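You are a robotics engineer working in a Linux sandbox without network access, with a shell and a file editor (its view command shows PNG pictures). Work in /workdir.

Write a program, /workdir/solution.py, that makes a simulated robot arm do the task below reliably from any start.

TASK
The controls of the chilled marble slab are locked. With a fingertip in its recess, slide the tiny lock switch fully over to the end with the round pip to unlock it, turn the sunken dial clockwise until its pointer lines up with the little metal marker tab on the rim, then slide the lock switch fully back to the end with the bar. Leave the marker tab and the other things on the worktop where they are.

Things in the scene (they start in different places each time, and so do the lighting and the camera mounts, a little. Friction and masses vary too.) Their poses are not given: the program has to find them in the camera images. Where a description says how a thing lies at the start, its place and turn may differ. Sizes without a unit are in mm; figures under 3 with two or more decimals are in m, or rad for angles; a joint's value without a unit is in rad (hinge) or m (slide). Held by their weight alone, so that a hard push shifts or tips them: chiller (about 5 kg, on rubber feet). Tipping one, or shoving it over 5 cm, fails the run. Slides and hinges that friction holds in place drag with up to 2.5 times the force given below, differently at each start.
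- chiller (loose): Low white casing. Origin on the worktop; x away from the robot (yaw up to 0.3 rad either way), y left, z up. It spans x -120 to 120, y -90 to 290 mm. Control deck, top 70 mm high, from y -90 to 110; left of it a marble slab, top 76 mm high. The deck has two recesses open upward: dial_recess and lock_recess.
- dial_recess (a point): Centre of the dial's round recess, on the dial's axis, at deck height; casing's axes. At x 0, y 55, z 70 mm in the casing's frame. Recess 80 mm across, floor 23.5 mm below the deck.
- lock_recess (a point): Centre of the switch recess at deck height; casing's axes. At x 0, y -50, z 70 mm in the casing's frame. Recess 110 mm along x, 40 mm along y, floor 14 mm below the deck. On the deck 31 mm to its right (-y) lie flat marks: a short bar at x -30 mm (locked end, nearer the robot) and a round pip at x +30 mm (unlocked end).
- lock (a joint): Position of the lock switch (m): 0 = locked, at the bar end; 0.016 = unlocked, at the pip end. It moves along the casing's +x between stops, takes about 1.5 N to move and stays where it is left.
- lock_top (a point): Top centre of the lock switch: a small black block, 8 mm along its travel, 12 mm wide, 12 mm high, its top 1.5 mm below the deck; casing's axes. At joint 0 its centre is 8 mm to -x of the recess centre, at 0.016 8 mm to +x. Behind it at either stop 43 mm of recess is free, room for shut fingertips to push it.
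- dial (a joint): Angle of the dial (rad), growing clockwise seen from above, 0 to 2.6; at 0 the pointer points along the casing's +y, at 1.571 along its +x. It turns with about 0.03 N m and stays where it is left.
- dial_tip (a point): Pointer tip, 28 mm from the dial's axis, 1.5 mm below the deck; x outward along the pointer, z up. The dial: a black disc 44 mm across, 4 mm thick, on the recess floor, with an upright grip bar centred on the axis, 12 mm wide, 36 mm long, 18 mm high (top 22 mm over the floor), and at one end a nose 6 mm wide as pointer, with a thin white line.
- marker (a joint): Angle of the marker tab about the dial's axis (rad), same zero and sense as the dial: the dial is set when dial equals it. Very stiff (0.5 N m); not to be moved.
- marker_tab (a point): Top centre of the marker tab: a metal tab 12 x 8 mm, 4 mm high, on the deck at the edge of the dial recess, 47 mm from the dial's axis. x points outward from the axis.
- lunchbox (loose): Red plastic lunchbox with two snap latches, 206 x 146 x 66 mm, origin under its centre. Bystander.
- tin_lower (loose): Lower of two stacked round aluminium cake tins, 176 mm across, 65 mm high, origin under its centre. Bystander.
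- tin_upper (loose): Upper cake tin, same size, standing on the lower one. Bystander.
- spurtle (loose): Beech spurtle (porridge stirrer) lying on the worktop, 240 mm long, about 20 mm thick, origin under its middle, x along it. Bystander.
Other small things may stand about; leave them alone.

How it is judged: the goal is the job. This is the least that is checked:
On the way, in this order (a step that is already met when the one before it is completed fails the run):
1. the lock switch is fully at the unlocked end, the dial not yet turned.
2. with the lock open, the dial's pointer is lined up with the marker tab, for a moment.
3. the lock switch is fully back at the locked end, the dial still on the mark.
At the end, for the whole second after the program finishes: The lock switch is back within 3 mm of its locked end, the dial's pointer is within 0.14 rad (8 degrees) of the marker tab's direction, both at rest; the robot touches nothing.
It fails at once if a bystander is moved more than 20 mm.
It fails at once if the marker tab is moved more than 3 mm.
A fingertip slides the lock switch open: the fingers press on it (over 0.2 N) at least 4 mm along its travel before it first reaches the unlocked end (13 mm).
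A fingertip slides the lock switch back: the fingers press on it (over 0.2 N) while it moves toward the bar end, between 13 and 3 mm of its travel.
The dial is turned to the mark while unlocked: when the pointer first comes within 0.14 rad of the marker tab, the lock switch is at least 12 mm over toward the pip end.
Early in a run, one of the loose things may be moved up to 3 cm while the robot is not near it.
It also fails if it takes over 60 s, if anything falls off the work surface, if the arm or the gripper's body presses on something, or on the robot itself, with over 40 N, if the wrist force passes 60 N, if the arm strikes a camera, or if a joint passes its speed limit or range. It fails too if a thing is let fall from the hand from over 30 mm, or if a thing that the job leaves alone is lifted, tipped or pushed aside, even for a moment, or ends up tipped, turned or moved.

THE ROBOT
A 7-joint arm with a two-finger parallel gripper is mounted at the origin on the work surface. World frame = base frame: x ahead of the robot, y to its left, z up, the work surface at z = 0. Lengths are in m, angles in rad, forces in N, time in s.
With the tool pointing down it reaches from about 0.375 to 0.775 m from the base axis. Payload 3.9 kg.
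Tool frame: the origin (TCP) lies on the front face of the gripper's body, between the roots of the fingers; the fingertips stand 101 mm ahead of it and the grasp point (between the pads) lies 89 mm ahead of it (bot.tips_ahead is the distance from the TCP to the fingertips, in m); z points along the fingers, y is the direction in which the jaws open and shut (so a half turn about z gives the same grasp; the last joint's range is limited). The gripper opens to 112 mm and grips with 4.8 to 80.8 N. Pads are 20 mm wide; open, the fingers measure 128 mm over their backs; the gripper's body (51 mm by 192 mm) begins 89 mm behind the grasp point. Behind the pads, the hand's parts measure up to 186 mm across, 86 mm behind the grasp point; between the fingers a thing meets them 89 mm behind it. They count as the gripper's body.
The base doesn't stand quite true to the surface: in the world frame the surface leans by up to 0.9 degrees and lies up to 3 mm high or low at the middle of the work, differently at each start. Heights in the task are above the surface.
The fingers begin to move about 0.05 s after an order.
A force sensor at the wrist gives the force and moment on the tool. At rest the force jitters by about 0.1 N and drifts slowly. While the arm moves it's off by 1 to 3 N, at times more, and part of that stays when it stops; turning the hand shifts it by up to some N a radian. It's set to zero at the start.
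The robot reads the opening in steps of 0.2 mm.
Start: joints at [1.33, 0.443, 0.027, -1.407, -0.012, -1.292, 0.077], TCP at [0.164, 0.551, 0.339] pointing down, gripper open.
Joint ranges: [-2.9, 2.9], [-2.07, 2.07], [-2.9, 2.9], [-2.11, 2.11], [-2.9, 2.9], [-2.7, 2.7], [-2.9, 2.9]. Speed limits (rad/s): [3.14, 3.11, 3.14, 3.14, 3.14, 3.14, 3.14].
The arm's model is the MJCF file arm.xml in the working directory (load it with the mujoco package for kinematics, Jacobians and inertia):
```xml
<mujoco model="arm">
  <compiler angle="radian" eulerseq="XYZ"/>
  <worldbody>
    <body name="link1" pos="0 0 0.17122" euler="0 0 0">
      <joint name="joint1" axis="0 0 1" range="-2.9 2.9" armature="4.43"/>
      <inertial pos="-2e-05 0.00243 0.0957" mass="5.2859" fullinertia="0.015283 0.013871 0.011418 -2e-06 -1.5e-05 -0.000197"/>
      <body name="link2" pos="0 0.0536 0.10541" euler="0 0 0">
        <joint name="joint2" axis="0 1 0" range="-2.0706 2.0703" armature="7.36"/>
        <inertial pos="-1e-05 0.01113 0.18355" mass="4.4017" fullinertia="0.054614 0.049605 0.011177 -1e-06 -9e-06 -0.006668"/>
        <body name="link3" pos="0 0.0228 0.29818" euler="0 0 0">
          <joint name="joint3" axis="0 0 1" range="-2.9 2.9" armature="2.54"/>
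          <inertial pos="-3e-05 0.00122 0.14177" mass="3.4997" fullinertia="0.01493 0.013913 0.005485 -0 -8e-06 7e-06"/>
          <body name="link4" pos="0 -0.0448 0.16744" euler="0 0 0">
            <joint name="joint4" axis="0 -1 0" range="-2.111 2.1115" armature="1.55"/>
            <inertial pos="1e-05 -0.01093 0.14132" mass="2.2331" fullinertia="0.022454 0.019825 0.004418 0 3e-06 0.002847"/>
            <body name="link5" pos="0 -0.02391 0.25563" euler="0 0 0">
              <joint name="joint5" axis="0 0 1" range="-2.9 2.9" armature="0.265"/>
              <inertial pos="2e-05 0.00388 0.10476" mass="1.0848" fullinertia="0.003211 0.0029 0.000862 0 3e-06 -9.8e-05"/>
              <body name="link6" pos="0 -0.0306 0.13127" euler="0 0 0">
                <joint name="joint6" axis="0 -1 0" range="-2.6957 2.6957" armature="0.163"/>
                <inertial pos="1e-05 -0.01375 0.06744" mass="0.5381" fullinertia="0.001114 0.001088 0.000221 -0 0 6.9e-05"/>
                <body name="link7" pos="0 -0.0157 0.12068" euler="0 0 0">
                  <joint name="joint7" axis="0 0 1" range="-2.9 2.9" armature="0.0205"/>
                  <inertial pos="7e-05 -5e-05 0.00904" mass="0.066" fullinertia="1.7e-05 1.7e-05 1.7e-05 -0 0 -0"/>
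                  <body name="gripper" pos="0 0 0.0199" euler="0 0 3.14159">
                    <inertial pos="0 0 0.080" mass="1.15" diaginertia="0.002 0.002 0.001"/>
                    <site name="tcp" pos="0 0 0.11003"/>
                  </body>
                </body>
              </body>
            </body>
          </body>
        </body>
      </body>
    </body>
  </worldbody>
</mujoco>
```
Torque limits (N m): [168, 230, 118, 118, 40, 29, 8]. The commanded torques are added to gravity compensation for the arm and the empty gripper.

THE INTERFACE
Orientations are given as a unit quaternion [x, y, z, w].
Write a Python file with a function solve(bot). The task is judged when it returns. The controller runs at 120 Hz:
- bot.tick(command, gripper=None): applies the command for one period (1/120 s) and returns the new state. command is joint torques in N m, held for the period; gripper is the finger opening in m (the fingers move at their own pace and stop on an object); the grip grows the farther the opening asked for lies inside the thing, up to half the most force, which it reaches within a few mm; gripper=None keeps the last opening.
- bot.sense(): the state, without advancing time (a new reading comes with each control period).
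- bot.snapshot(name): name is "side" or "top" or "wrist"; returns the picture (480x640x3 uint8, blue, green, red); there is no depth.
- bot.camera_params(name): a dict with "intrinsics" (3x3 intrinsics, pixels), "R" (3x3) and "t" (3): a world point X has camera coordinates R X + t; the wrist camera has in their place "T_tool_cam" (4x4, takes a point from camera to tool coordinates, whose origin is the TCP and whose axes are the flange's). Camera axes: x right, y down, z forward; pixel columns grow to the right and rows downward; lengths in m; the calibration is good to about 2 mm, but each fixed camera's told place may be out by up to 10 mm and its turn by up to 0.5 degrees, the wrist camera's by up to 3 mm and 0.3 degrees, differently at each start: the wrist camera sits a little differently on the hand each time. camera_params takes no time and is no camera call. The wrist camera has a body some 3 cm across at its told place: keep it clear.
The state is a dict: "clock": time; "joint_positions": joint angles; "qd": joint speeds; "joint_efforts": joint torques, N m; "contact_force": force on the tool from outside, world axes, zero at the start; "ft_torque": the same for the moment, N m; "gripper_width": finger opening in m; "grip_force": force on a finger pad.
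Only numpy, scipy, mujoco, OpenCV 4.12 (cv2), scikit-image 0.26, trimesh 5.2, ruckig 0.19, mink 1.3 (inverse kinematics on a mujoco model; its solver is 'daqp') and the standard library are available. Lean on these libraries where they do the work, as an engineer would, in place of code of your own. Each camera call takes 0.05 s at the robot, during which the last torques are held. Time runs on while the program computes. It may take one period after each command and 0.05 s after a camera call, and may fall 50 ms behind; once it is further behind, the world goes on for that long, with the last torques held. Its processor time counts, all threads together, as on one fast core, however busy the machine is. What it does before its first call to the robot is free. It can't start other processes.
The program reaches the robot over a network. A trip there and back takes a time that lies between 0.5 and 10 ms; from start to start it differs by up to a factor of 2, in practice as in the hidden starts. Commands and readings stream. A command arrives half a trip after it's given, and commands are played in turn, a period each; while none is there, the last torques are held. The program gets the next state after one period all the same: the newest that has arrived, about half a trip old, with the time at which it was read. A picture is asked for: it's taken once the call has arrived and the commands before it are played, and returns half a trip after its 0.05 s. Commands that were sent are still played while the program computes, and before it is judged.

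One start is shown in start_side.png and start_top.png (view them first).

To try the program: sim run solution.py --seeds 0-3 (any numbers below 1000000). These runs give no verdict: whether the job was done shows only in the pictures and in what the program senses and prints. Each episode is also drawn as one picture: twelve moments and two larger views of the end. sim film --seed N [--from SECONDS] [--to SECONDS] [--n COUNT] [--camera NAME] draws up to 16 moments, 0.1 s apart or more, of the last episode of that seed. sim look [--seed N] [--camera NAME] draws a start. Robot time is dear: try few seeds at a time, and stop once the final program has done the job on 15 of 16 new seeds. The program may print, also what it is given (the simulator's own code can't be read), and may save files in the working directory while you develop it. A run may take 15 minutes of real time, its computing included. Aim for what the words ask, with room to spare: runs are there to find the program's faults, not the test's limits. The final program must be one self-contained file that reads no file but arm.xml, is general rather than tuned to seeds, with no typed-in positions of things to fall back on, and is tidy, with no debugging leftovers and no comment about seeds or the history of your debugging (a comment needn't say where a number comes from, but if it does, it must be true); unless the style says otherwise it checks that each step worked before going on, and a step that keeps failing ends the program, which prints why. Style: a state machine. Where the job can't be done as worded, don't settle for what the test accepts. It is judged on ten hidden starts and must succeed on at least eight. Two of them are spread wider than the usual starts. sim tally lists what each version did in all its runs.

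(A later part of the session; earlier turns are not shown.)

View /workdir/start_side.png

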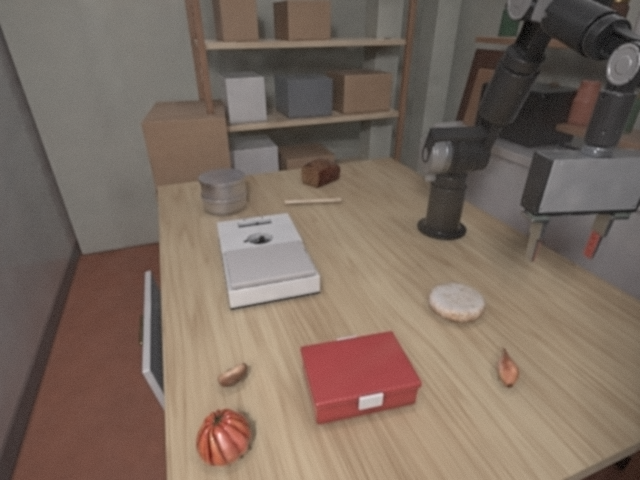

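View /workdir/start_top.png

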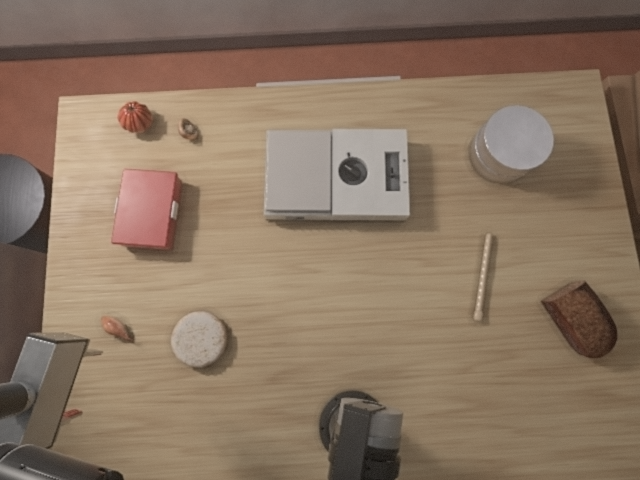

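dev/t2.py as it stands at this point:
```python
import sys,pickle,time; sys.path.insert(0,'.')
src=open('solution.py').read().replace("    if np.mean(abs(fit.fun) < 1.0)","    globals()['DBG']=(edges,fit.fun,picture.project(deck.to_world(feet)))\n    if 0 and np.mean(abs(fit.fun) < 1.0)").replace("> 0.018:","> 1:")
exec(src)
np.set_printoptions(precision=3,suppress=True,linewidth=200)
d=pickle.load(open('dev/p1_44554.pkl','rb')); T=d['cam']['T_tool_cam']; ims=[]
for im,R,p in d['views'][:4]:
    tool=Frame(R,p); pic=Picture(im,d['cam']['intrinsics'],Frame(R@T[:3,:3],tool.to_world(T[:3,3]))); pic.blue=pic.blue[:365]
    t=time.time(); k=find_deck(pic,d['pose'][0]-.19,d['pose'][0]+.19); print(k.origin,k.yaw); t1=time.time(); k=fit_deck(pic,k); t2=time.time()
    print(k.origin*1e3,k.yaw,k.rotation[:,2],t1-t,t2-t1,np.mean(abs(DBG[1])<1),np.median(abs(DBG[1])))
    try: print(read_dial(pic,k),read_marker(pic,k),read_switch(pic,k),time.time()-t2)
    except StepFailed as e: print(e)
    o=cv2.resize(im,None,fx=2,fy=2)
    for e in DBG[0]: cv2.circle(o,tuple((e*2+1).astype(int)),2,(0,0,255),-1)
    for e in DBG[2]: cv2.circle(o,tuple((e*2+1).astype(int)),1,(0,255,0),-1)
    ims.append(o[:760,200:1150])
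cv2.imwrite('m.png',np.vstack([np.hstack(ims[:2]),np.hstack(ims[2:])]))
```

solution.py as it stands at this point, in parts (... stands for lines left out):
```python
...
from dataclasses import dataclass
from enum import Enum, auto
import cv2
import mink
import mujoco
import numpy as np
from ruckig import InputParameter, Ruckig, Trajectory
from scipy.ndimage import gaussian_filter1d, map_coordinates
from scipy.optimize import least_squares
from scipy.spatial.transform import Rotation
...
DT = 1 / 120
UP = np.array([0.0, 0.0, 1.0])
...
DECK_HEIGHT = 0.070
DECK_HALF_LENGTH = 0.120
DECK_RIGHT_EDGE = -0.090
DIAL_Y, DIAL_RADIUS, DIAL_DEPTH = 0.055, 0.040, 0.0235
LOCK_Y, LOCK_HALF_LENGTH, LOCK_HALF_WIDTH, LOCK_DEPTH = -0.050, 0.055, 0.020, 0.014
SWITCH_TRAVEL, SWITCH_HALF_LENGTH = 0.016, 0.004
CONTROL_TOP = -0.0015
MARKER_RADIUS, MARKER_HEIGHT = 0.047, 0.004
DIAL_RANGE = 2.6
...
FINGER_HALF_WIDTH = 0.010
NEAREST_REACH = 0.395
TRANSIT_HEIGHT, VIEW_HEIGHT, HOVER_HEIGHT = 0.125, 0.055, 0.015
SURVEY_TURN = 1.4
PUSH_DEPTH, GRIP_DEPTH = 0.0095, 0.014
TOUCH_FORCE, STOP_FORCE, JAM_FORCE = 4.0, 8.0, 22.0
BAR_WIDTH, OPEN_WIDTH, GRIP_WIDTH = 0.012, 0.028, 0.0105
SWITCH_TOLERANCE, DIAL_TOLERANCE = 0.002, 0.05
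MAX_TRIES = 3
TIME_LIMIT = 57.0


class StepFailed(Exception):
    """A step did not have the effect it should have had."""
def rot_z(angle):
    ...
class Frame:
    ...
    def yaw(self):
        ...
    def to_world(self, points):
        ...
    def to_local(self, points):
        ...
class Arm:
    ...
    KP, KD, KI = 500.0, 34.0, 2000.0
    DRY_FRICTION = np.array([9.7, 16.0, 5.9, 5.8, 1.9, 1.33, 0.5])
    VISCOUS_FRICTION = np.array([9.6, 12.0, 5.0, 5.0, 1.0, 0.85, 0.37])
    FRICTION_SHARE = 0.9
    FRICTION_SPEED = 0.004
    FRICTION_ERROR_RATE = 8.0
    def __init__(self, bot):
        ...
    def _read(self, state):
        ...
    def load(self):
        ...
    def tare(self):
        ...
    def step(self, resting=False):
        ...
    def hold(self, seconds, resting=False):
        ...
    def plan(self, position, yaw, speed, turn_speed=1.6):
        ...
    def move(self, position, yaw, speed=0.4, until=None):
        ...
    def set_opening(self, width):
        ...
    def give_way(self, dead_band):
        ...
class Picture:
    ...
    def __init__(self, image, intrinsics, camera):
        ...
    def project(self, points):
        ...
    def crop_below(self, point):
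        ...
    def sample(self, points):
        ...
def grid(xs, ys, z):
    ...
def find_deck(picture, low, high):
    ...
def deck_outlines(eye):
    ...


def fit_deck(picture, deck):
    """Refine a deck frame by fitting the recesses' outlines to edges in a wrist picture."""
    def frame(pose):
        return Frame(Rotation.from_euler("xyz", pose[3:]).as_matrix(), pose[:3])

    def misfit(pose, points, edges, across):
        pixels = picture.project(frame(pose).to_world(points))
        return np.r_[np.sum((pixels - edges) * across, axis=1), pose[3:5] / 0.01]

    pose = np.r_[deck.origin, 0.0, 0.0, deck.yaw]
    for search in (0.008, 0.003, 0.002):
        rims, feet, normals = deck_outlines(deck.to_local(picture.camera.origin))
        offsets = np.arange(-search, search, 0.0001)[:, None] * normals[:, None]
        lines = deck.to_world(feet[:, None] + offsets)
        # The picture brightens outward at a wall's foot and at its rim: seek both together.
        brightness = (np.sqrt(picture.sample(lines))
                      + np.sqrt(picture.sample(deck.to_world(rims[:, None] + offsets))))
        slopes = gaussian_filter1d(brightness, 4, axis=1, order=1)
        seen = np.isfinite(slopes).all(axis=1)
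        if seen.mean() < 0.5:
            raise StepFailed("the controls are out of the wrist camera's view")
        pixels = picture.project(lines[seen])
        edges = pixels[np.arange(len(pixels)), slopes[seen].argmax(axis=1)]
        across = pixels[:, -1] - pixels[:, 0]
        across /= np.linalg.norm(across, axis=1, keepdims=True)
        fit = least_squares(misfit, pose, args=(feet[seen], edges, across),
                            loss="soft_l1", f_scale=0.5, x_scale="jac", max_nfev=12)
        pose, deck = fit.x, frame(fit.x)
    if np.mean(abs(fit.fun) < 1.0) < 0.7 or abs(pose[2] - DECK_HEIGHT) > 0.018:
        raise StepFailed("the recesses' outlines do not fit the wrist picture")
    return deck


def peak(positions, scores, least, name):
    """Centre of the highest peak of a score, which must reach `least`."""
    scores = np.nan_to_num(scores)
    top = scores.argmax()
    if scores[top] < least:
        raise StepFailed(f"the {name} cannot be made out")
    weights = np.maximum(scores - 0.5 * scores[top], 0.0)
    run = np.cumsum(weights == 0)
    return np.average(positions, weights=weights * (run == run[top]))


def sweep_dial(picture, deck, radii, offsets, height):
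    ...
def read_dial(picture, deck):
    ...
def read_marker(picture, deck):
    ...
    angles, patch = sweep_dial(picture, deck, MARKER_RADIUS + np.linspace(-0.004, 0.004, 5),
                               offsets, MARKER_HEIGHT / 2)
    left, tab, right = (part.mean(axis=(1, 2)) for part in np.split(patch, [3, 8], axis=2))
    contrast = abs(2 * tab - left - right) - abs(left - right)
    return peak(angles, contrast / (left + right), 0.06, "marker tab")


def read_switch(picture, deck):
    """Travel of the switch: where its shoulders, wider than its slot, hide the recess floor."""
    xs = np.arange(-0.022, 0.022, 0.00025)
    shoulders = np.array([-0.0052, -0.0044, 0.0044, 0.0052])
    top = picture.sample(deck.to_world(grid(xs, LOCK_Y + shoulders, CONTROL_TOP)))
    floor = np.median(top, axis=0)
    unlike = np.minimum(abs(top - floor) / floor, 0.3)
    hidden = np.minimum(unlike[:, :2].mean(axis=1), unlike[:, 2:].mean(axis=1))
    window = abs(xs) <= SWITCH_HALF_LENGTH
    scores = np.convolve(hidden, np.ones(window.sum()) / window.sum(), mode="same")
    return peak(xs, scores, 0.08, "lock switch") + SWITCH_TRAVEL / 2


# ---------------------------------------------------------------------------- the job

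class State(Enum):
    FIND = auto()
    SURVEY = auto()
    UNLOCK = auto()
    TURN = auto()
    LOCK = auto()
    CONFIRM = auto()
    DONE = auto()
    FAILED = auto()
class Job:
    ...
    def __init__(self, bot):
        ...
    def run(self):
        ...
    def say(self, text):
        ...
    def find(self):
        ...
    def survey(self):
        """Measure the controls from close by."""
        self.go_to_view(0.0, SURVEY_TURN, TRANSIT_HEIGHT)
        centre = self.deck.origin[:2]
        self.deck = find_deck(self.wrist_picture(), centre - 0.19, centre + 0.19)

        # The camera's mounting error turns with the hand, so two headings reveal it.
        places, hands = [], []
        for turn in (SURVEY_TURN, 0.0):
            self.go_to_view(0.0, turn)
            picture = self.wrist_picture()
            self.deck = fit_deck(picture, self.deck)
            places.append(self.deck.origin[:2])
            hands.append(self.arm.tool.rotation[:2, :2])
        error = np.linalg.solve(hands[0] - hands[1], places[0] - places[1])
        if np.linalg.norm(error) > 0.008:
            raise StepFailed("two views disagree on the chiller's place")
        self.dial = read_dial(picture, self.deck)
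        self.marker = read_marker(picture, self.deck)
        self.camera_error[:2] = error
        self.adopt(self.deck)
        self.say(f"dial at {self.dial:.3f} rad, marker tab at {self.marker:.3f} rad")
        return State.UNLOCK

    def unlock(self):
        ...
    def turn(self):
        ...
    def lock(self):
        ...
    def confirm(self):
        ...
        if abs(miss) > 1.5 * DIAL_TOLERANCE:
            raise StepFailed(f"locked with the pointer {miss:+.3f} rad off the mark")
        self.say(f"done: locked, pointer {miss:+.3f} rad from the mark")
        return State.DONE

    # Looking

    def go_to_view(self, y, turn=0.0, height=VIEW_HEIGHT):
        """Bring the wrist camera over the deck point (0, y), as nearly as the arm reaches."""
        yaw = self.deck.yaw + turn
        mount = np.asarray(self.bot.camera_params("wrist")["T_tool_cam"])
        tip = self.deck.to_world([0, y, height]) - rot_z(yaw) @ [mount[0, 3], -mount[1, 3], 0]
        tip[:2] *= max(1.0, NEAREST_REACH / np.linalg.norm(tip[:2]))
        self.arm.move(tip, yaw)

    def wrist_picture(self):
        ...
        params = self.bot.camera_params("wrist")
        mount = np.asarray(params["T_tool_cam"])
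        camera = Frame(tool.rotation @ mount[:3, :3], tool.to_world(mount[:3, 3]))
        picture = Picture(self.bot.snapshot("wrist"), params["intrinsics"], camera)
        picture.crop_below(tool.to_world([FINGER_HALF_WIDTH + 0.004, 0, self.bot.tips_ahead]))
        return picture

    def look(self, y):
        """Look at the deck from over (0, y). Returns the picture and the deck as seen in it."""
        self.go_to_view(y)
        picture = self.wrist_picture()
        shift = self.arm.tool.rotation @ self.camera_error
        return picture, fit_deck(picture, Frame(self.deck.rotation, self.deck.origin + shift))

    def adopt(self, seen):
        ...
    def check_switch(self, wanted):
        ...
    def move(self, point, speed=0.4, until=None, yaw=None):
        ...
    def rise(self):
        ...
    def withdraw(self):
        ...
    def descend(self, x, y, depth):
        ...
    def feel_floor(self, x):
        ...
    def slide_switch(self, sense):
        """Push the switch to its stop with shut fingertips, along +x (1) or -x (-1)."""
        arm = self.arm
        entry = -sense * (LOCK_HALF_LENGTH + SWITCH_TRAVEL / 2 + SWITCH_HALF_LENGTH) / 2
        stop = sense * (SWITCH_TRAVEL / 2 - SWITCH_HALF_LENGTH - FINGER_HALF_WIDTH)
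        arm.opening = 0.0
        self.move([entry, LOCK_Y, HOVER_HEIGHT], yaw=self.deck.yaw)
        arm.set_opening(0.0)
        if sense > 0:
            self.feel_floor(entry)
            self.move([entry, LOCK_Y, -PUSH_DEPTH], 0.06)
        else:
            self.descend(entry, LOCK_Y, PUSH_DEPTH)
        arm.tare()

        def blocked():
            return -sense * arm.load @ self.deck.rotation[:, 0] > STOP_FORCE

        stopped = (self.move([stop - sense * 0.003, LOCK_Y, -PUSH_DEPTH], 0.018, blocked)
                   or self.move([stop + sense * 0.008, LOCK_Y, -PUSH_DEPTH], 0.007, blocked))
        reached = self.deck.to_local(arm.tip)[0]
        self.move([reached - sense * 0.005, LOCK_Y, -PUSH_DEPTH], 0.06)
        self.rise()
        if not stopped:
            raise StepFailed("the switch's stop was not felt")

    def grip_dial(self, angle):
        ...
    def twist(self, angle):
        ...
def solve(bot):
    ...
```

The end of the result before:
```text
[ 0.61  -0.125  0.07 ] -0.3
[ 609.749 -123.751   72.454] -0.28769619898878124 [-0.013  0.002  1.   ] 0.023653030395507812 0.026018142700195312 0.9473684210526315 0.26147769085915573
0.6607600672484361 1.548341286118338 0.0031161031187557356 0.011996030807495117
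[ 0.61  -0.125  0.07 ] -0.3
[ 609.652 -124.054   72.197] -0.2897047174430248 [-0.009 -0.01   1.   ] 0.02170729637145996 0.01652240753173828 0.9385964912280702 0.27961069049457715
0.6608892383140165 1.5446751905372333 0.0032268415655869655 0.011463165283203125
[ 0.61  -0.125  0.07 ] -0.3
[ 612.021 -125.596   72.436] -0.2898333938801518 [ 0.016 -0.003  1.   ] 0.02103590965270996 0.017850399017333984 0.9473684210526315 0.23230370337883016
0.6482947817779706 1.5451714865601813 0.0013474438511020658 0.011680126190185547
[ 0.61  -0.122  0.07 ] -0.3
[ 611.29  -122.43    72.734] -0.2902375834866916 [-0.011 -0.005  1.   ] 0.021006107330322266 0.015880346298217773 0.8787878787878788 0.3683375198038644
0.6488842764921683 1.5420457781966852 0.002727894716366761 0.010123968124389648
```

```bash
cd /workdir; sim run dev/run.py --seeds 0-1
```

```text
seed 0: ran (30.18 s)
  peaks (forces smoothed over 0.04 s; joint_speed as a share of its limit): {'wrist_N': 11.57, 'joint_speed': 0.54}
  printed:
      5.2 s  dial at 0.648 rad, marker tab at 1.545 rad
     12.7 s  switch seen at 13.2 mm
     12.7 s  UNLOCK failed: the switch is not at its end
     20.4 s  switch seen at 13.2 mm
     20.4 s  UNLOCK failed: the switch is not at its end
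     28.2 s  switch seen at 13.2 mm
     28.2 s  UNLOCK failed: the switch is not at its end
     28.7 s  giving up on UNLOCK after 3 tries: the switch is not at its end
    cam err [-1.4   0.39 -1.36] deck [ 0.6117 -0.124   0.0713] -0.288 [-0.001 -0.005]
    /workdir/dev/r_611_-124.pkl
seed 1: ran (29.67 s)
  peaks (forces smoothed over 0.04 s; joint_speed as a share of its limit): {'wrist_N': 12.26, 'joint_speed': 0.52}
  printed:
      5.0 s  dial at 0.416 rad, marker tab at 1.643 rad
     12.3 s  switch seen at 11.2 mm
     12.3 s  UNLOCK failed: the switch is not at its end
     20.0 s  switch seen at 11.0 mm
     20.0 s  UNLOCK failed: the switch is not at its end
     27.7 s  switch seen at 11.0 mm
     27.7 s  UNLOCK failed: the switch is not at its end
     28.2 s  giving up on UNLOCK after 3 tries: the switch is not at its end
    cam err [-1.1  -2.18 -0.93] deck [ 0.4988 -0.0689  0.0699] 0.273 [0.008 0.007]
    /workdir/dev/r_498_-68.pkl
seed 0 drawn, picture: /workdir/pics/film_6_0.png
seed 1 drawn, picture: /workdir/pics/film_6_1.png
2 run
```

```bash
cd /workdir; cat > dev/lg.py <<'E'
import sys,pickle,numpy as np
np.set_printoptions(precision=1,suppress=True,linewidth=200)
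L=pickle.load(open(sys.argv[1],'rb'))['log']; a,b,n=map(float,sys.argv[2:5])
for r in L[(L[:,0]>a)&(L[:,0]<b)][::int(n)]: print('%.2f'%r[0],r[1:4]*1e3,r[5:8]*1e3,'%.3f %.3f'%(r[4],r[8]),r[9:12],'%.3f %.1f %.1f'%(r[12],r[13]*1e3,r[14]))
E
python dev/lg.py dev/r_498_-68.pkl 6 11.6 9
python -c "
import cv2,numpy as np,pickle,glob
rows=[]
for f in sorted(glob.glob('dev/r_*.pkl')):
    v=pickle.load(open(f,'rb'))['pics']; rows.append(np.hstack([v[3][0],v[4][0],cv2.resize(v[4][0][70:190,240:400],None,fx=4,fy=4,interpolation=cv2.INTER_CUBIC)]))
cv2.imwrite('m.png',np.vstack(rows))"
```

View /workdir/m.png

```text
6.01 [-33.5 -50.   12.2] [-33.3 -49.8  13.4] 0.273 0.272 [-0.4 -0.1  0.5] -0.012 0.5 0.0
6.08 [-33.5 -50.    9.3] [-33.3 -49.9  10.5] 0.273 0.272 [ 0.5 -0.6  0.7] -0.009 0.5 0.0
6.16 [-33.5 -50.    6.3] [-33.3 -49.8   7.3] 0.273 0.272 [ 0.6  0.1 -0.1] -0.009 0.5 0.0
6.23 [-33.5 -50.    3.3] [-33.4 -50.    4.3] 0.273 0.273 [0.1 0.5 0.3] -0.011 0.5 0.0
6.31 [-33.5 -50.    0.3] [-33.4 -50.    1.2] 0.273 0.273 [ 0.4 -0.2 -0.1] -0.011 0.5 0.0
6.38 [-33.5 -50.   -2.7] [-33.4 -49.9  -1.8] 0.273 0.273 [-0.2  0.2 -0.2] -0.012 0.5 0.0
6.46 [-33.5 -50.   -5.3] [-33.4 -49.9  -4.6] 0.273 0.273 [ 0.4 -0.1 -0.2] -0.007 0.5 0.0
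6.53 [-33.5 -50.   -6.8] [-33.4 -49.9  -6.5] 0.273 0.273 [ 0.3 -0.3 -0.3] -0.003 0.5 0.0
6.61 [-33.5 -50.   -7. ] [-33.4 -49.9  -6.9] 0.273 0.273 [ 0.4 -0.  -0.1] -0.010 0.5 0.0
6.68 [-33.5 -50.   -7. ] [-33.4 -49.9  -6.9] 0.273 0.273 [ 0.3 -0.2  0.1] -0.014 0.5 0.0
6.76 [-33.5 -50.   -7. ] [-33.4 -49.9  -6.9] 0.273 0.273 [ 0.3 -0.1  0.2] -0.014 0.5 0.0
6.83 [-33.5 -50.   -7. ] [-33.4 -49.9  -6.9] 0.273 0.273 [-0.  -0.   0.1] -0.009 0.5 0.0
6.91 [-33.5 -50.   -7.1] [-33.4 -50.   -6.9] 0.273 0.272 [-0.1 -0.   0.1] -0.012 0.5 0.0
6.98 [-33.5 -50.   -7.4] [-33.5 -50.   -7. ] 0.273 0.272 [-0.  -0.   0.3] 0.002 0.5 0.0
7.06 [-33.5 -50.   -7.9] [-33.7 -49.9  -7.6] 0.273 0.272 [ 0.  -0.1  0. ] -0.010 0.5 0.0
7.13 [-33.5 -50.   -8.5] [-33.6 -49.9  -8.5] 0.273 0.272 [-0.3  0.3  0.3] -0.011 0.5 0.0
7.21 [-33.5 -50.   -9.1] [-33.4 -50.   -9. ] 0.273 0.272 [-0.4 -0.  -0.1] -0.010 0.5 0.0
7.28 [-33.5 -50.   -9.7] [-33.4 -50.   -9.6] 0.273 0.272 [-0.2 -0.4 -0.1] -0.008 0.5 0.0
7.36 [-33.5 -50.  -10.3] [-33.4 -50.  -10.2] 0.273 0.272 [-0.6 -0.1  0.2] -0.003 0.5 0.0
7.43 [-33.5 -50.  -10.9] [-33.5 -50.  -10.8] 0.273 0.272 [-0.3 -0.2  0.2] -0.010 0.5 0.0
7.51 [-33.5 -50.  -11.5] [-33.5 -50.  -11.4] 0.273 0.272 [-0.4 -0.2  0.4] -0.002 0.5 0.0
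7.58 [-33.5 -50.  -12.1] [-33.5 -50.  -12. ] 0.273 0.272 [-0.4 -0.1  0.1] -0.006 0.5 0.0
7.66 [-33.5 -50.  -12.7] [-33.5 -50.  -12.6] 0.273 0.272 [-0.5 -0.2  0.2] -0.009 0.5 0.0
7.73 [-33.5 -50.  -13.3] [-33.5 -49.9 -13.2] 0.273 0.272 [-0.2 -0.2  0.3] -0.009 0.5 0.0
7.81 [-33.5 -50.  -13.9] [-33.5 -49.9 -13.8] 0.273 0.272 [-0.3 -0.1  0.5] -0.012 0.5 0.0
7.88 [-33.5 -50.  -14.5] [-33.5 -49.9 -14.4] 0.273 0.272 [-0.2  0.   0.1] -0.012 0.5 0.0
7.96 [-33.5 -50.  -15.1] [-33.5 -49.9 -14.9] 0.273 0.272 [-0.3  0.2  3.6] -0.013 0.5 3.0
8.03 [-33.5 -50.  -14.1] [-33.5 -49.9 -14. ] 0.273 0.272 [-0.6  0.5  8.1] -0.020 0.5 3.9
8.11 [-33.5 -50.  -12.7] [-33.3 -50.  -13.5] 0.273 0.272 [-0.3  0.   0.5] -0.009 0.5 0.0
8.18 [-33.5 -50.  -10.7] [-33.3 -50.  -11.9] 0.273 0.272 [-0.1 -0.1 -0.2] -0.010 0.5 0.0
8.26 [-33.5 -50.   -9.6] [-33.4 -50.  -10.3] 0.273 0.272 [-0.4  0.1  0.1] -0.005 0.5 0.0
8.33 [-33.5 -50.   -9.5] [-33.5 -50.   -9.9] 0.273 0.272 [-0.3 -0.1  0.1] -0.011 0.5 0.0
8.41 [-33.5 -50.   -9.5] [-33.6 -49.9  -9.9] 0.273 0.272 [-0.2 -0.1  0. ] -0.010 0.5 0.0
8.48 [-33.5 -50.   -9.5] [-33.6 -49.9  -9.9] 0.273 0.272 [-0.2 -0.1 -0.2] -0.019 0.5 0.0
8.56 [-33.5 -50.   -9.5] [-33.6 -49.9  -9.9] 0.273 0.272 [-0.1  0.  -0. ] -0.015 0.5 0.0
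8.63 [-33.1 -49.8  -9.5] [-33.3 -50.1  -9.6] 0.273 0.272 [-0.1  0.3 -0.1] -0.009 0.5 0.0
8.71 [-32.  -49.8  -9.5] [-32.4 -50.3  -9.1] 0.273 0.273 [-0.1  0.2 -0.2] 0.003 0.5 0.0
8.78 [-30.6 -49.8  -9.5] [-31.3 -50.6  -9.1] 0.273 0.273 [ 0.1 -0.1 -0.1] -0.008 0.5 0.0
8.86 [-29.2 -49.8  -9.5] [-29.8 -50.5  -9.2] 0.273 0.275 [-0.2 -0.3  0.1] -0.011 0.5 0.0
8.93 [-27.9 -49.9  -9.5] [-28.4 -50.2  -9.3] 0.273 0.276 [-0.6  0.2 -0.4] -0.012 0.5 0.0
9.01 [-26.5 -49.9  -9.5] [-26.9 -50.1  -9.4] 0.273 0.278 [-0.3  0.  -0.3] -0.012 0.5 0.0
9.08 [-25.1 -49.9  -9.5] [-25.5 -50.1  -9.4] 0.273 0.279 [-0.1 -0.2 -0.2] -0.015 0.5 0.0
9.16 [-23.7 -49.9  -9.5] [-24.1 -50.   -9.5] 0.273 0.280 [-0.1  0.1  0.3] -0.011 0.5 0.0
9.23 [-22.3 -50.   -9.5] [-22.7 -50.   -9.5] 0.273 0.281 [0.2 0.  0.3] -0.007 0.5 0.0
9.31 [-20.9 -50.   -9.5] [-22.  -49.9  -9.5] 0.273 0.275 [-2.  -0.6  1.1] -0.029 0.5 1.2
9.38 [-19.5 -50.   -9.5] [-20.9 -49.9  -9.5] 0.273 0.271 [-3.5 -0.6  2.5] -0.019 0.5 1.6
9.46 [-18.1 -50.1  -9.5] [-19.6 -49.9  -9.5] 0.273 0.272 [-3.3 -0.5  2.2] -0.023 0.5 1.6
9.53 [-16.7 -50.1  -9.5] [-18.1 -49.9  -9.5] 0.273 0.273 [-3.5 -0.7  1.9] -0.026 0.5 1.6
9.61 [-15.3 -50.1  -9.5] [-16.6 -50.   -9.5] 0.273 0.274 [-3.3 -0.5  2.2] -0.028 0.5 1.6
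9.68 [-13.9 -50.2  -9.5] [-15.2 -50.   -9.5] 0.273 0.275 [-3.1 -0.9  1.7] -0.025 0.5 1.6
9.76 [-12.5 -50.2  -9.5] [-13.7 -50.   -9.5] 0.273 0.275 [-3.2 -0.5  2. ] -0.017 0.5 1.6
9.83 [-11.1 -50.2  -9.5] [-12.3 -50.   -9.5] 0.273 0.271 [-3.2 -0.1  2.2] -0.015 0.5 1.6
9.91 [ -9.9 -50.2  -9.5] [-10.9 -50.   -9.5] 0.273 0.272 [-3.4  0.3  1.5] -0.016 0.5 1.6
9.98 [ -9.1 -50.1  -9.5] [ -9.7 -50.   -9.5] 0.273 0.273 [-3.2  0.5  1.2] -0.007 0.5 1.6
10.06 [ -9.  -50.   -9.5] [ -9.4 -50.   -9.5] 0.273 0.273 [-3.  -0.1  0.1] -0.019 0.5 1.4
10.13 [ -9.  -50.   -9.5] [ -9.4 -50.   -9.5] 0.273 0.273 [-3.1 -0.   0.1] -0.019 0.5 1.4
10.21 [ -8.8 -49.9  -9.5] [ -9.4 -50.   -9.5] 0.273 0.273 [-3.  -0.   0.1] -0.028 0.5 1.5
10.28 [ -8.4 -49.9  -9.5] [ -8.9 -50.   -9.5] 0.273 0.274 [-3.2 -0.2  1.2] -0.011 0.5 1.6
10.36 [ -7.8 -49.9  -9.5] [ -7.9 -50.   -9.6] 0.273 0.275 [-2.9  0.1  1.2] -0.020 0.5 1.6
10.43 [ -7.3 -49.9  -9.5] [ -7.6 -50.   -9.5] 0.273 0.275 [-3.3 -0.   0.7] -0.015 0.5 1.6
10.51 [ -6.7 -49.9  -9.5] [ -7.  -50.   -9.5] 0.273 0.272 [-3.   0.   0.7] -0.024 0.5 1.6
10.58 [ -6.2 -49.9  -9.5] [ -6.5 -50.   -9.5] 0.273 0.272 [-3.2  0.3  0.4] -0.011 0.5 1.6
10.66 [ -5.7 -50.   -9.5] [ -6.4 -50.   -9.6] 0.273 0.272 [-5.8 -0.7  2. ] -0.022 0.5 3.2
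10.73 [ -5.2 -50.   -9.5] [ -6.3 -50.   -9.6] 0.273 0.273 [-8.7 -1.3  5. ] -0.030 0.5 4.6
10.81 [ -5.8 -50.1  -9.5] [ -6.3 -50.   -9.6] 0.273 0.273 [-9.  -1.2  5.2] -0.026 0.5 4.5
10.88 [ -7.8 -50.   -9.5] [ -6.5 -49.9  -9.4] 0.273 0.272 [-0.8  0.   0.1] -0.010 0.5 0.1
10.96 [-10.1 -49.8  -9.5] [ -7.4 -50.2  -9.2] 0.273 0.271 [0.3 0.3 0.7] -0.017 0.5 0.0
11.03 [-11.2 -50.   -9.5] [ -9.1 -50.2  -9.2] 0.273 0.270 [-0.7  0.1  0.3] -0.007 0.5 0.0
11.11 [-11.3 -50.   -9.5] [ -9.9 -50.3  -9.3] 0.273 0.269 [-0.2  0.1  0.2] -0.004 0.5 0.0
11.18 [-11.3 -50.   -8.2] [ -9.8 -50.3  -8.8] 0.273 0.269 [ 0.2 -0.1 -0.4] -0.008 0.5 0.0
11.26 [-11.3 -50.   -2.9] [-10.2 -50.2  -5. ] 0.273 0.269 [ 0.4  0.4 -0.5] -0.012 0.5 0.0
11.33 [-11.3 -50.    4.8] [-10.6 -50.1   2.3] 0.273 0.269 [ 0.1  1.5 -0.1] -0.007 0.5 0.0
11.41 [-11.3 -50.   11.7] [-10.8 -50.    9.9] 0.273 0.269 [ 0.5 -0.  -0.4] -0.008 0.5 0.0
11.48 [-11.3 -50.   14.7] [-11.  -50.   14.3] 0.273 0.269 [ 0.1 -0.1  0.4] -0.010 0.5 0.0
11.56 [-11.3 -50.   15. ] [-11.1 -49.9  15.1] 0.273 0.269 [ 0.  -0.1  0.1] -0.006 0.5 0.0
```

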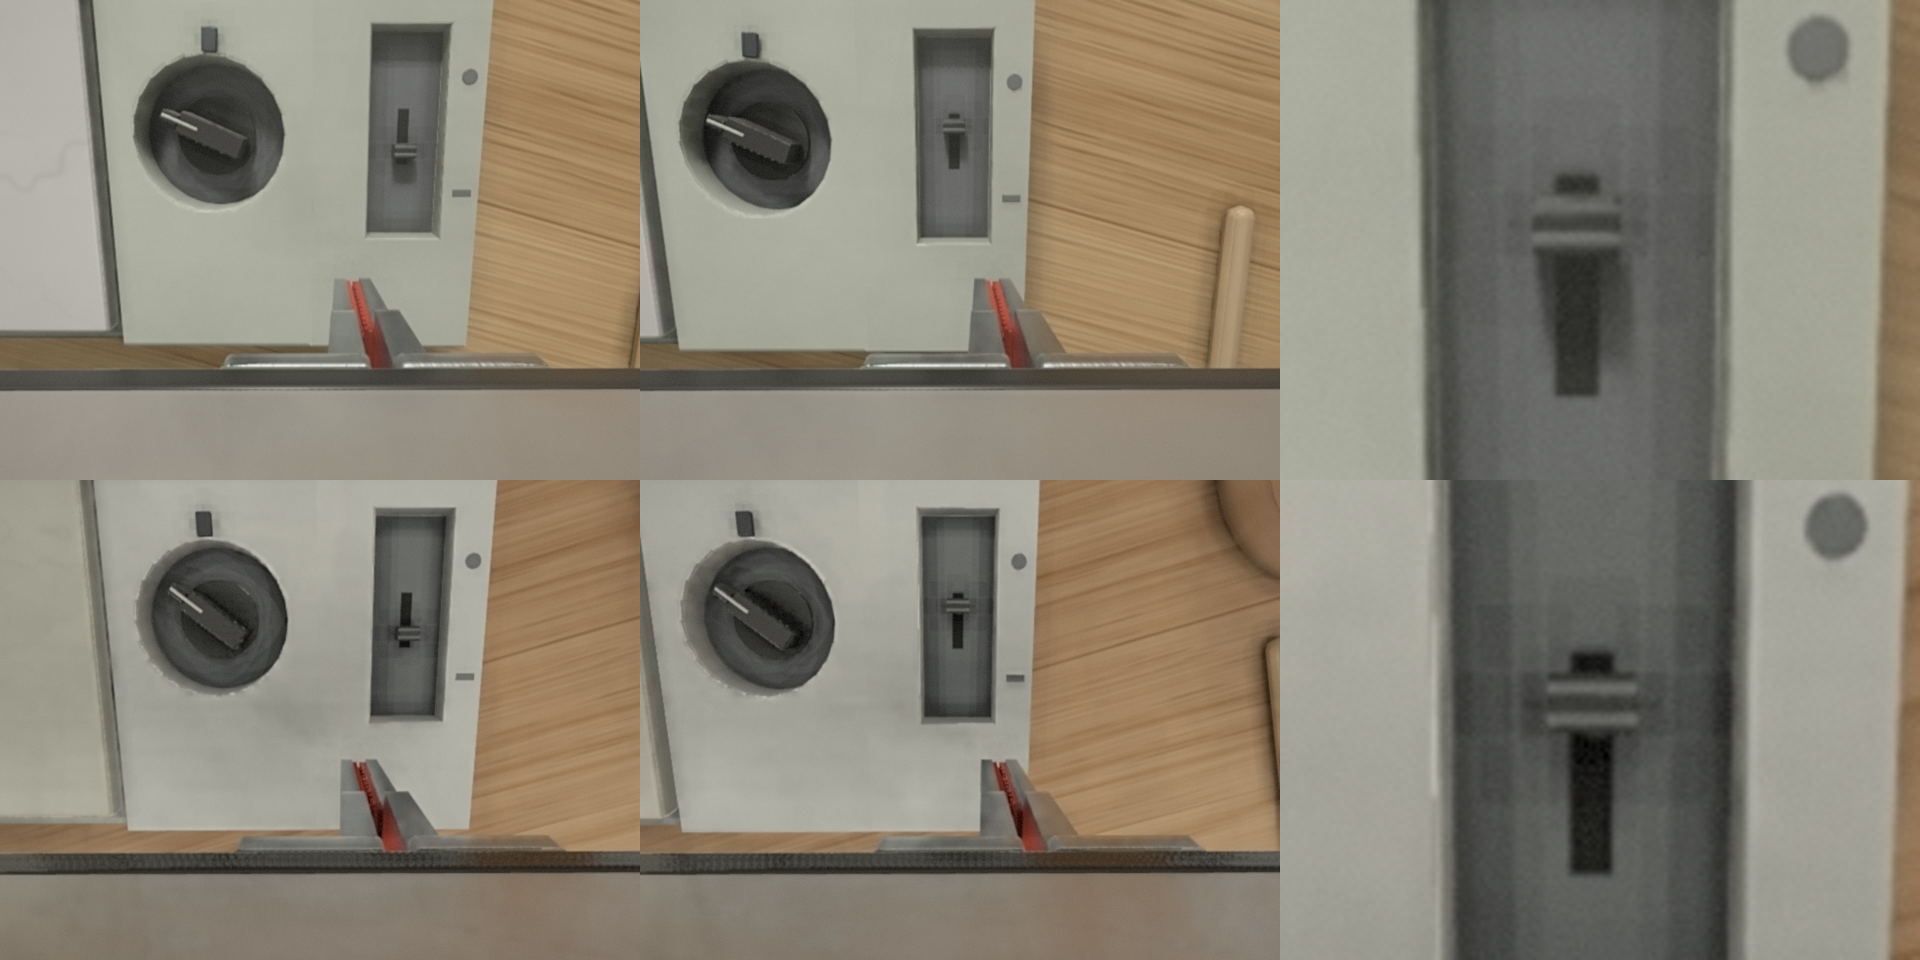

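```bash
cd /workdir; python - <<'E'
s=open('solution.py').read()
a=s.index('def read_switch'); b=s.index('# ------',a)
s=s[:a]+'''def read_switch(picture, deck):
    """Travel of the switch, from the sharp edges beside its slot; shadows have soft ones."""
    xs = np.linspace(-0.022, 0.022, 177)
    shoulders = 1e-3 * np.array([-5.2, -4.6, -4.0, 4.0, 4.6, 5.2])
    strip = picture.sample(deck.to_world(grid(xs, LOCK_Y + shoulders, CONTROL_TOP))).mean(axis=1)
    detail = abs(gaussian_filter1d(strip, 1.5) - gaussian_filter1d(strip, 5)) / np.median(strip)
    return peak(xs, gaussian_filter1d(detail, 12), 0.02, "lock switch") + SWITCH_TRAVEL / 2


'''+s[b:]
s=s.replace("SWITCH_TOLERANCE, DIAL_TOLERANCE = 0.002, 0.05","SWITCH_TOLERANCE, DIAL_TOLERANCE = 0.003, 0.05")
s=s.replace("reached - sense * 0.005","reached - sense * 0.007")
s=s.replace('''        if not stopped:
            raise StepFailed("the switch's stop was not felt")
''','''        if not stopped or abs(reached - stop) > SWITCH_TOLERANCE:
            raise StepFailed("the switch's stop was not felt at the end of its travel")
        self.say(f"switch's stop felt {(reached - stop) * 1e3:+.1f} mm from where expected")
''')
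open('solution.py','w').write(s)
E
cat > dev/t3.py <<'E'
import sys,pickle,glob; sys.path.insert(0,'.')
src=open('solution.py').read().replace("    if np.mean(abs(fit.fun) < 1.0)","    print('inl %.2f'%np.mean(abs(fit.fun) < 1.0),end=' ')\n    if np.mean(abs(fit.fun) < 1.0)").replace("    run = np.cumsum(weights == 0)\n","    run = np.cumsum(weights == 0)\n    print('[%s %.1fx 2nd %.2f]'%(name[:4],scores[top]/least,scores[abs(np.arange(len(scores))-top)>50].max()/scores[top]),end=' ')\n")
exec(src)
for f in sys.argv[1:] or sorted(glob.glob('dev/r_*.pkl')):
    d=pickle.load(open(f,'rb')); print(f)
    for im,K,R,p,t in d['pics'][2:]:
        pic=Picture(im,K,Frame(R,p)); pic.blue=pic.blue[:270]
        try:
            k=fit_deck(pic,Frame(*d['deck'])); print((k.origin*1e3).round(1),end=' ')
            for fn in read_dial,read_marker,read_switch: print('%.4f'%fn(pic,k),end=' ')
        except StepFailed as e: print(e,end='')
        print()
E
python dev/t3.py; cat solution.py dev/tail.py > dev/run.py
```

```text
dev/r_498_-68.pkl
inl 0.99 [496.8 -70.2  71.7] the pointer cannot be made out
inl 0.98 [497.2 -67.1  70.8] [poin 8.5x 2nd 0.00] 0.4166 [mark 6.9x 2nd 0.01] 1.6430 [lock 4.6x 2nd 0.14] -0.0005 
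inl 0.75 [497.3 -67.2  71.5] [poin 9.2x 2nd 0.00] 0.4135 [mark 7.6x 2nd 0.01] 1.6461 [lock 3.7x 2nd 0.08] 0.0145 
inl 0.75 [497.3 -67.2  71.5] [poin 9.1x 2nd -0.00] 0.4126 [mark 7.5x 2nd 0.01] 1.6448 [lock 3.7x 2nd 0.06] 0.0145 
inl 0.74 [497.3 -67.2  71.5] [poin 8.8x 2nd 0.01] 0.4126 [mark 7.6x 2nd 0.01] 1.6445 [lock 3.6x 2nd 0.08] 0.0145 
dev/r_611_-124.pkl
inl 0.99 [ 611.4 -125.5   72.7] the pointer cannot be made out
inl 0.90 [ 610.2 -124.    72.7] [poin 8.4x 2nd 0.03] 0.6485 [mark 9.0x 2nd 0.02] 1.5451 [lock 4.7x 2nd 0.26] 0.0006 
inl 0.89 [ 610.  -123.8   72.4] [poin 7.8x 2nd 0.01] 0.6476 [mark 8.7x 2nd 0.02] 1.5480 [lock 4.6x 2nd 0.09] 0.0164 
inl 0.86 [ 610.1 -123.9   72.2] [poin 8.2x 2nd 0.01] 0.6458 [mark 8.6x 2nd 0.02] 1.5472 [lock 4.5x 2nd 0.11] 0.0162 
inl 0.86 [ 610.  -123.9   72.5] [poin 8.0x 2nd 0.02] 0.6454 [mark 8.6x 2nd 0.02] 1.5467 [lock 4.8x 2nd 0.09] 0.0163
```

```bash
cd /workdir; python - <<'E'
s=open('solution.py').read()
a=s.index('        brightness = (np.sqrt'); b=s.index('        seen = np.isfinite')
s=s[:a]+'''        slopes = brightening(lines) + brightening(deck.to_world(rims[:, None] + offsets))
'''+s[b:]
s=s.replace('''    def misfit(''','''    def brightening(lines):
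        slope = gaussian_filter1d(np.sqrt(picture.sample(lines)), 4, axis=1, order=1)
        return np.sqrt(np.maximum(slope, 0.0))

    def misfit(''')
open('solution.py','w').write(s)
E
python dev/t3.py; python dev/t2.py
```

```text
dev/r_498_-68.pkl
inl 0.99 [496.8 -70.2  71.6] the pointer cannot be made out
inl 0.97 [497.2 -67.1  70.7] [poin 8.5x 2nd 0.00] 0.4154 [mark 6.8x 2nd 0.01] 1.6421 [lock 4.5x 2nd 0.14] -0.0005 
inl 0.70 [497.3 -67.2  71.6] [poin 9.2x 2nd 0.00] 0.4138 [mark 7.7x 2nd 0.01] 1.6477 [lock 3.7x 2nd 0.08] 0.0144 
inl 0.71 [497.3 -67.1  71.4] [poin 9.1x 2nd -0.00] 0.4118 [mark 7.5x 2nd 0.01] 1.6454 [lock 3.7x 2nd 0.06] 0.0145 
inl 0.68 the recesses' outlines do not fit the wrist picture
dev/r_611_-124.pkl
inl 1.00 [ 611.4 -125.5   72.6] the pointer cannot be made out
inl 0.98 [ 610.1 -124.    72.2] [poin 8.4x 2nd 0.02] 0.6461 [mark 9.0x 2nd 0.02] 1.5417 [lock 4.7x 2nd 0.25] 0.0009 
inl 0.90 [ 610.  -123.9   72.5] [poin 7.9x 2nd 0.01] 0.6477 [mark 8.7x 2nd 0.02] 1.5481 [lock 4.6x 2nd 0.09] 0.0164 
inl 0.87 [ 610.1 -123.9   72.2] [poin 8.2x 2nd 0.01] 0.6449 [mark 8.6x 2nd 0.02] 1.5468 [lock 4.5x 2nd 0.11] 0.0163 
inl 0.86 [ 610.  -124.    72.5] [poin 8.0x 2nd 0.02] 0.6453 [mark 8.6x 2nd 0.02] 1.5467 [lock 4.8x 2nd 0.09] 0.0163 
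[ 0.61  -0.125  0.07 ] -0.3
[ 609.702 -123.774   72.093] -0.28797367631845383 [-0.013 -0.002  1.   ] 0.020674943923950195 0.015967130661010742 0.9473684210526315 0.28555765191222116
0.6598961538058625 1.5466024178891427 0.0015239803124551827 0.01074838638305664
[ 0.61  -0.125  0.07 ] -0.3
[ 609.693 -124.06    72.264] -0.2892710433682257 [-0.008 -0.01   1.   ] 0.019560575485229492 0.015350341796875 0.956140350877193 0.2549704099849386
0.6615640254822087 1.5452526587493427 0.0011004816182973798 0.010447978973388672
[ 0.61  -0.125  0.07 ] -0.3
[ 611.958 -125.649   72.247] -0.28930756140211317 [ 0.011 -0.005  1.   ] 0.01963520050048828 0.016160249710083008 0.9912280701754386 0.19868527891811133
0.649435005342561 1.5443566244987266 0.0007355586926411804 0.010535955429077148
[ 0.61  -0.122  0.07 ] -0.3
[ 611.326 -122.421   72.657] -0.2895481101400219 [-0.01  -0.005  1.   ] 0.019511699676513672 0.015045166015625 0.8686868686868687 0.35281571534509
0.6485105370030978 1.5417618932598578 0.0021014719801035354 0.009426593780517578
```

```bash
cd /workdir; python - <<'E'
s=open('solution.py').read()
s=s.replace('''    if np.mean(abs(fit.fun) < 1.0) < 0.7 or abs(pose[2] - DECK_HEIGHT) > 0.018:''','''    plausible = abs(pose[2] - DECK_HEIGHT) < 0.018 and np.hypot(*pose[3:5]) < 0.05
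    if np.mean(abs(fit.fun) < 1.0) < 0.6 or not plausible:''')
s=s.replace("def go_to_view(self, y, turn=0.0","def go_to_view(self, turn=0.0").replace("over the deck point (0, y), as","over the deck's origin, as").replace("to_world([0, y, height])","to_world(height * UP)")
s=s.replace("go_to_view(0.0, ","go_to_view(").replace("go_to_view(y)","go_to_view()").replace("def look(self, y)","def look(self)").replace("Look at the deck from over (0, y).","Look at the controls.")
for k in("DIAL_Y","LOCK_Y","0.0"): s=s.replace(f"self.look({k})","self.look()")
open('solution.py','w').write(s)
E
rm dev/r_*; cat solution.py dev/tail.py > dev/run.py; sim run dev/run.py --seeds 2-4
```

```text
seed 2: ran (27.35 s)
  peaks (forces smoothed over 0.04 s; joint_speed as a share of its limit): {'wrist_N': 10.7, 'joint_speed': 0.53}
  printed:
      5.3 s  dial at 0.557 rad, marker tab at 1.390 rad
     11.9 s  switch's stop felt +0.3 mm from where expected
     12.7 s  switch seen at 16.6 mm
     19.5 s  dial at 1.380 rad, marker tab at 1.389 rad
     24.7 s  switch's stop felt +0.3 mm from where expected
     25.5 s  switch seen at -0.4 mm
     25.8 s  done: locked, pointer -0.005 rad from the mark
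    cam err [-1.84  0.97  0.11] deck [ 0.5677 -0.1869  0.067 ] -0.247 [-0.    -0.005]
    /workdir/dev/r_567_-186.pkl
seed 3: ran (28.32 s)
  peaks (forces smoothed over 0.04 s; joint_speed as a share of its limit): {'wrist_N': 10.91, 'joint_speed': 0.52}
  printed:
      5.4 s  dial at 0.404 rad, marker tab at 1.502 rad
     12.3 s  switch's stop felt +0.1 mm from where expected
     13.1 s  switch seen at 15.9 mm
     20.3 s  dial at 1.498 rad, marker tab at 1.504 rad
     25.6 s  switch's stop felt +0.1 mm from where expected
     26.5 s  switch seen at -0.7 mm
     26.8 s  done: locked, pointer -0.006 rad from the mark
    cam err [ 0.14 -0.04 -2.  ] deck [ 0.565  -0.2149  0.0674] 0.047 [-0.002 -0.002]
    /workdir/dev/r_564_-214.pkl
seed 4: ran (27.34 s)
  peaks (forces smoothed over 0.04 s; joint_speed as a share of its limit): {'wrist_N': 10.75, 'joint_speed': 0.54}
  printed:
      4.9 s  dial at 0.385 rad, marker tab at 1.634 rad
     11.3 s  switch's stop felt +0.1 mm from where expected
     12.0 s  switch seen at 16.4 mm
     19.4 s  dial at 1.625 rad, marker tab at 1.637 rad
     24.7 s  switch's stop felt +0.1 mm from where expected
     25.5 s  switch seen at -0.0 mm
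     25.8 s  done: locked, pointer -0.014 rad from the mark
    cam err [ 0.82 -0.2   1.88] deck [ 0.6091 -0.024   0.0723] -0.249 [0.012 0.003]
    /workdir/dev/r_609_-23.pkl
seed 2 drawn, picture: /workdir/pics/film_9_2.png
seed 3 drawn, picture: /workdir/pics/film_9_3.png
seed 4 drawn, picture: /workdir/pics/film_9_4.png
3 run
```

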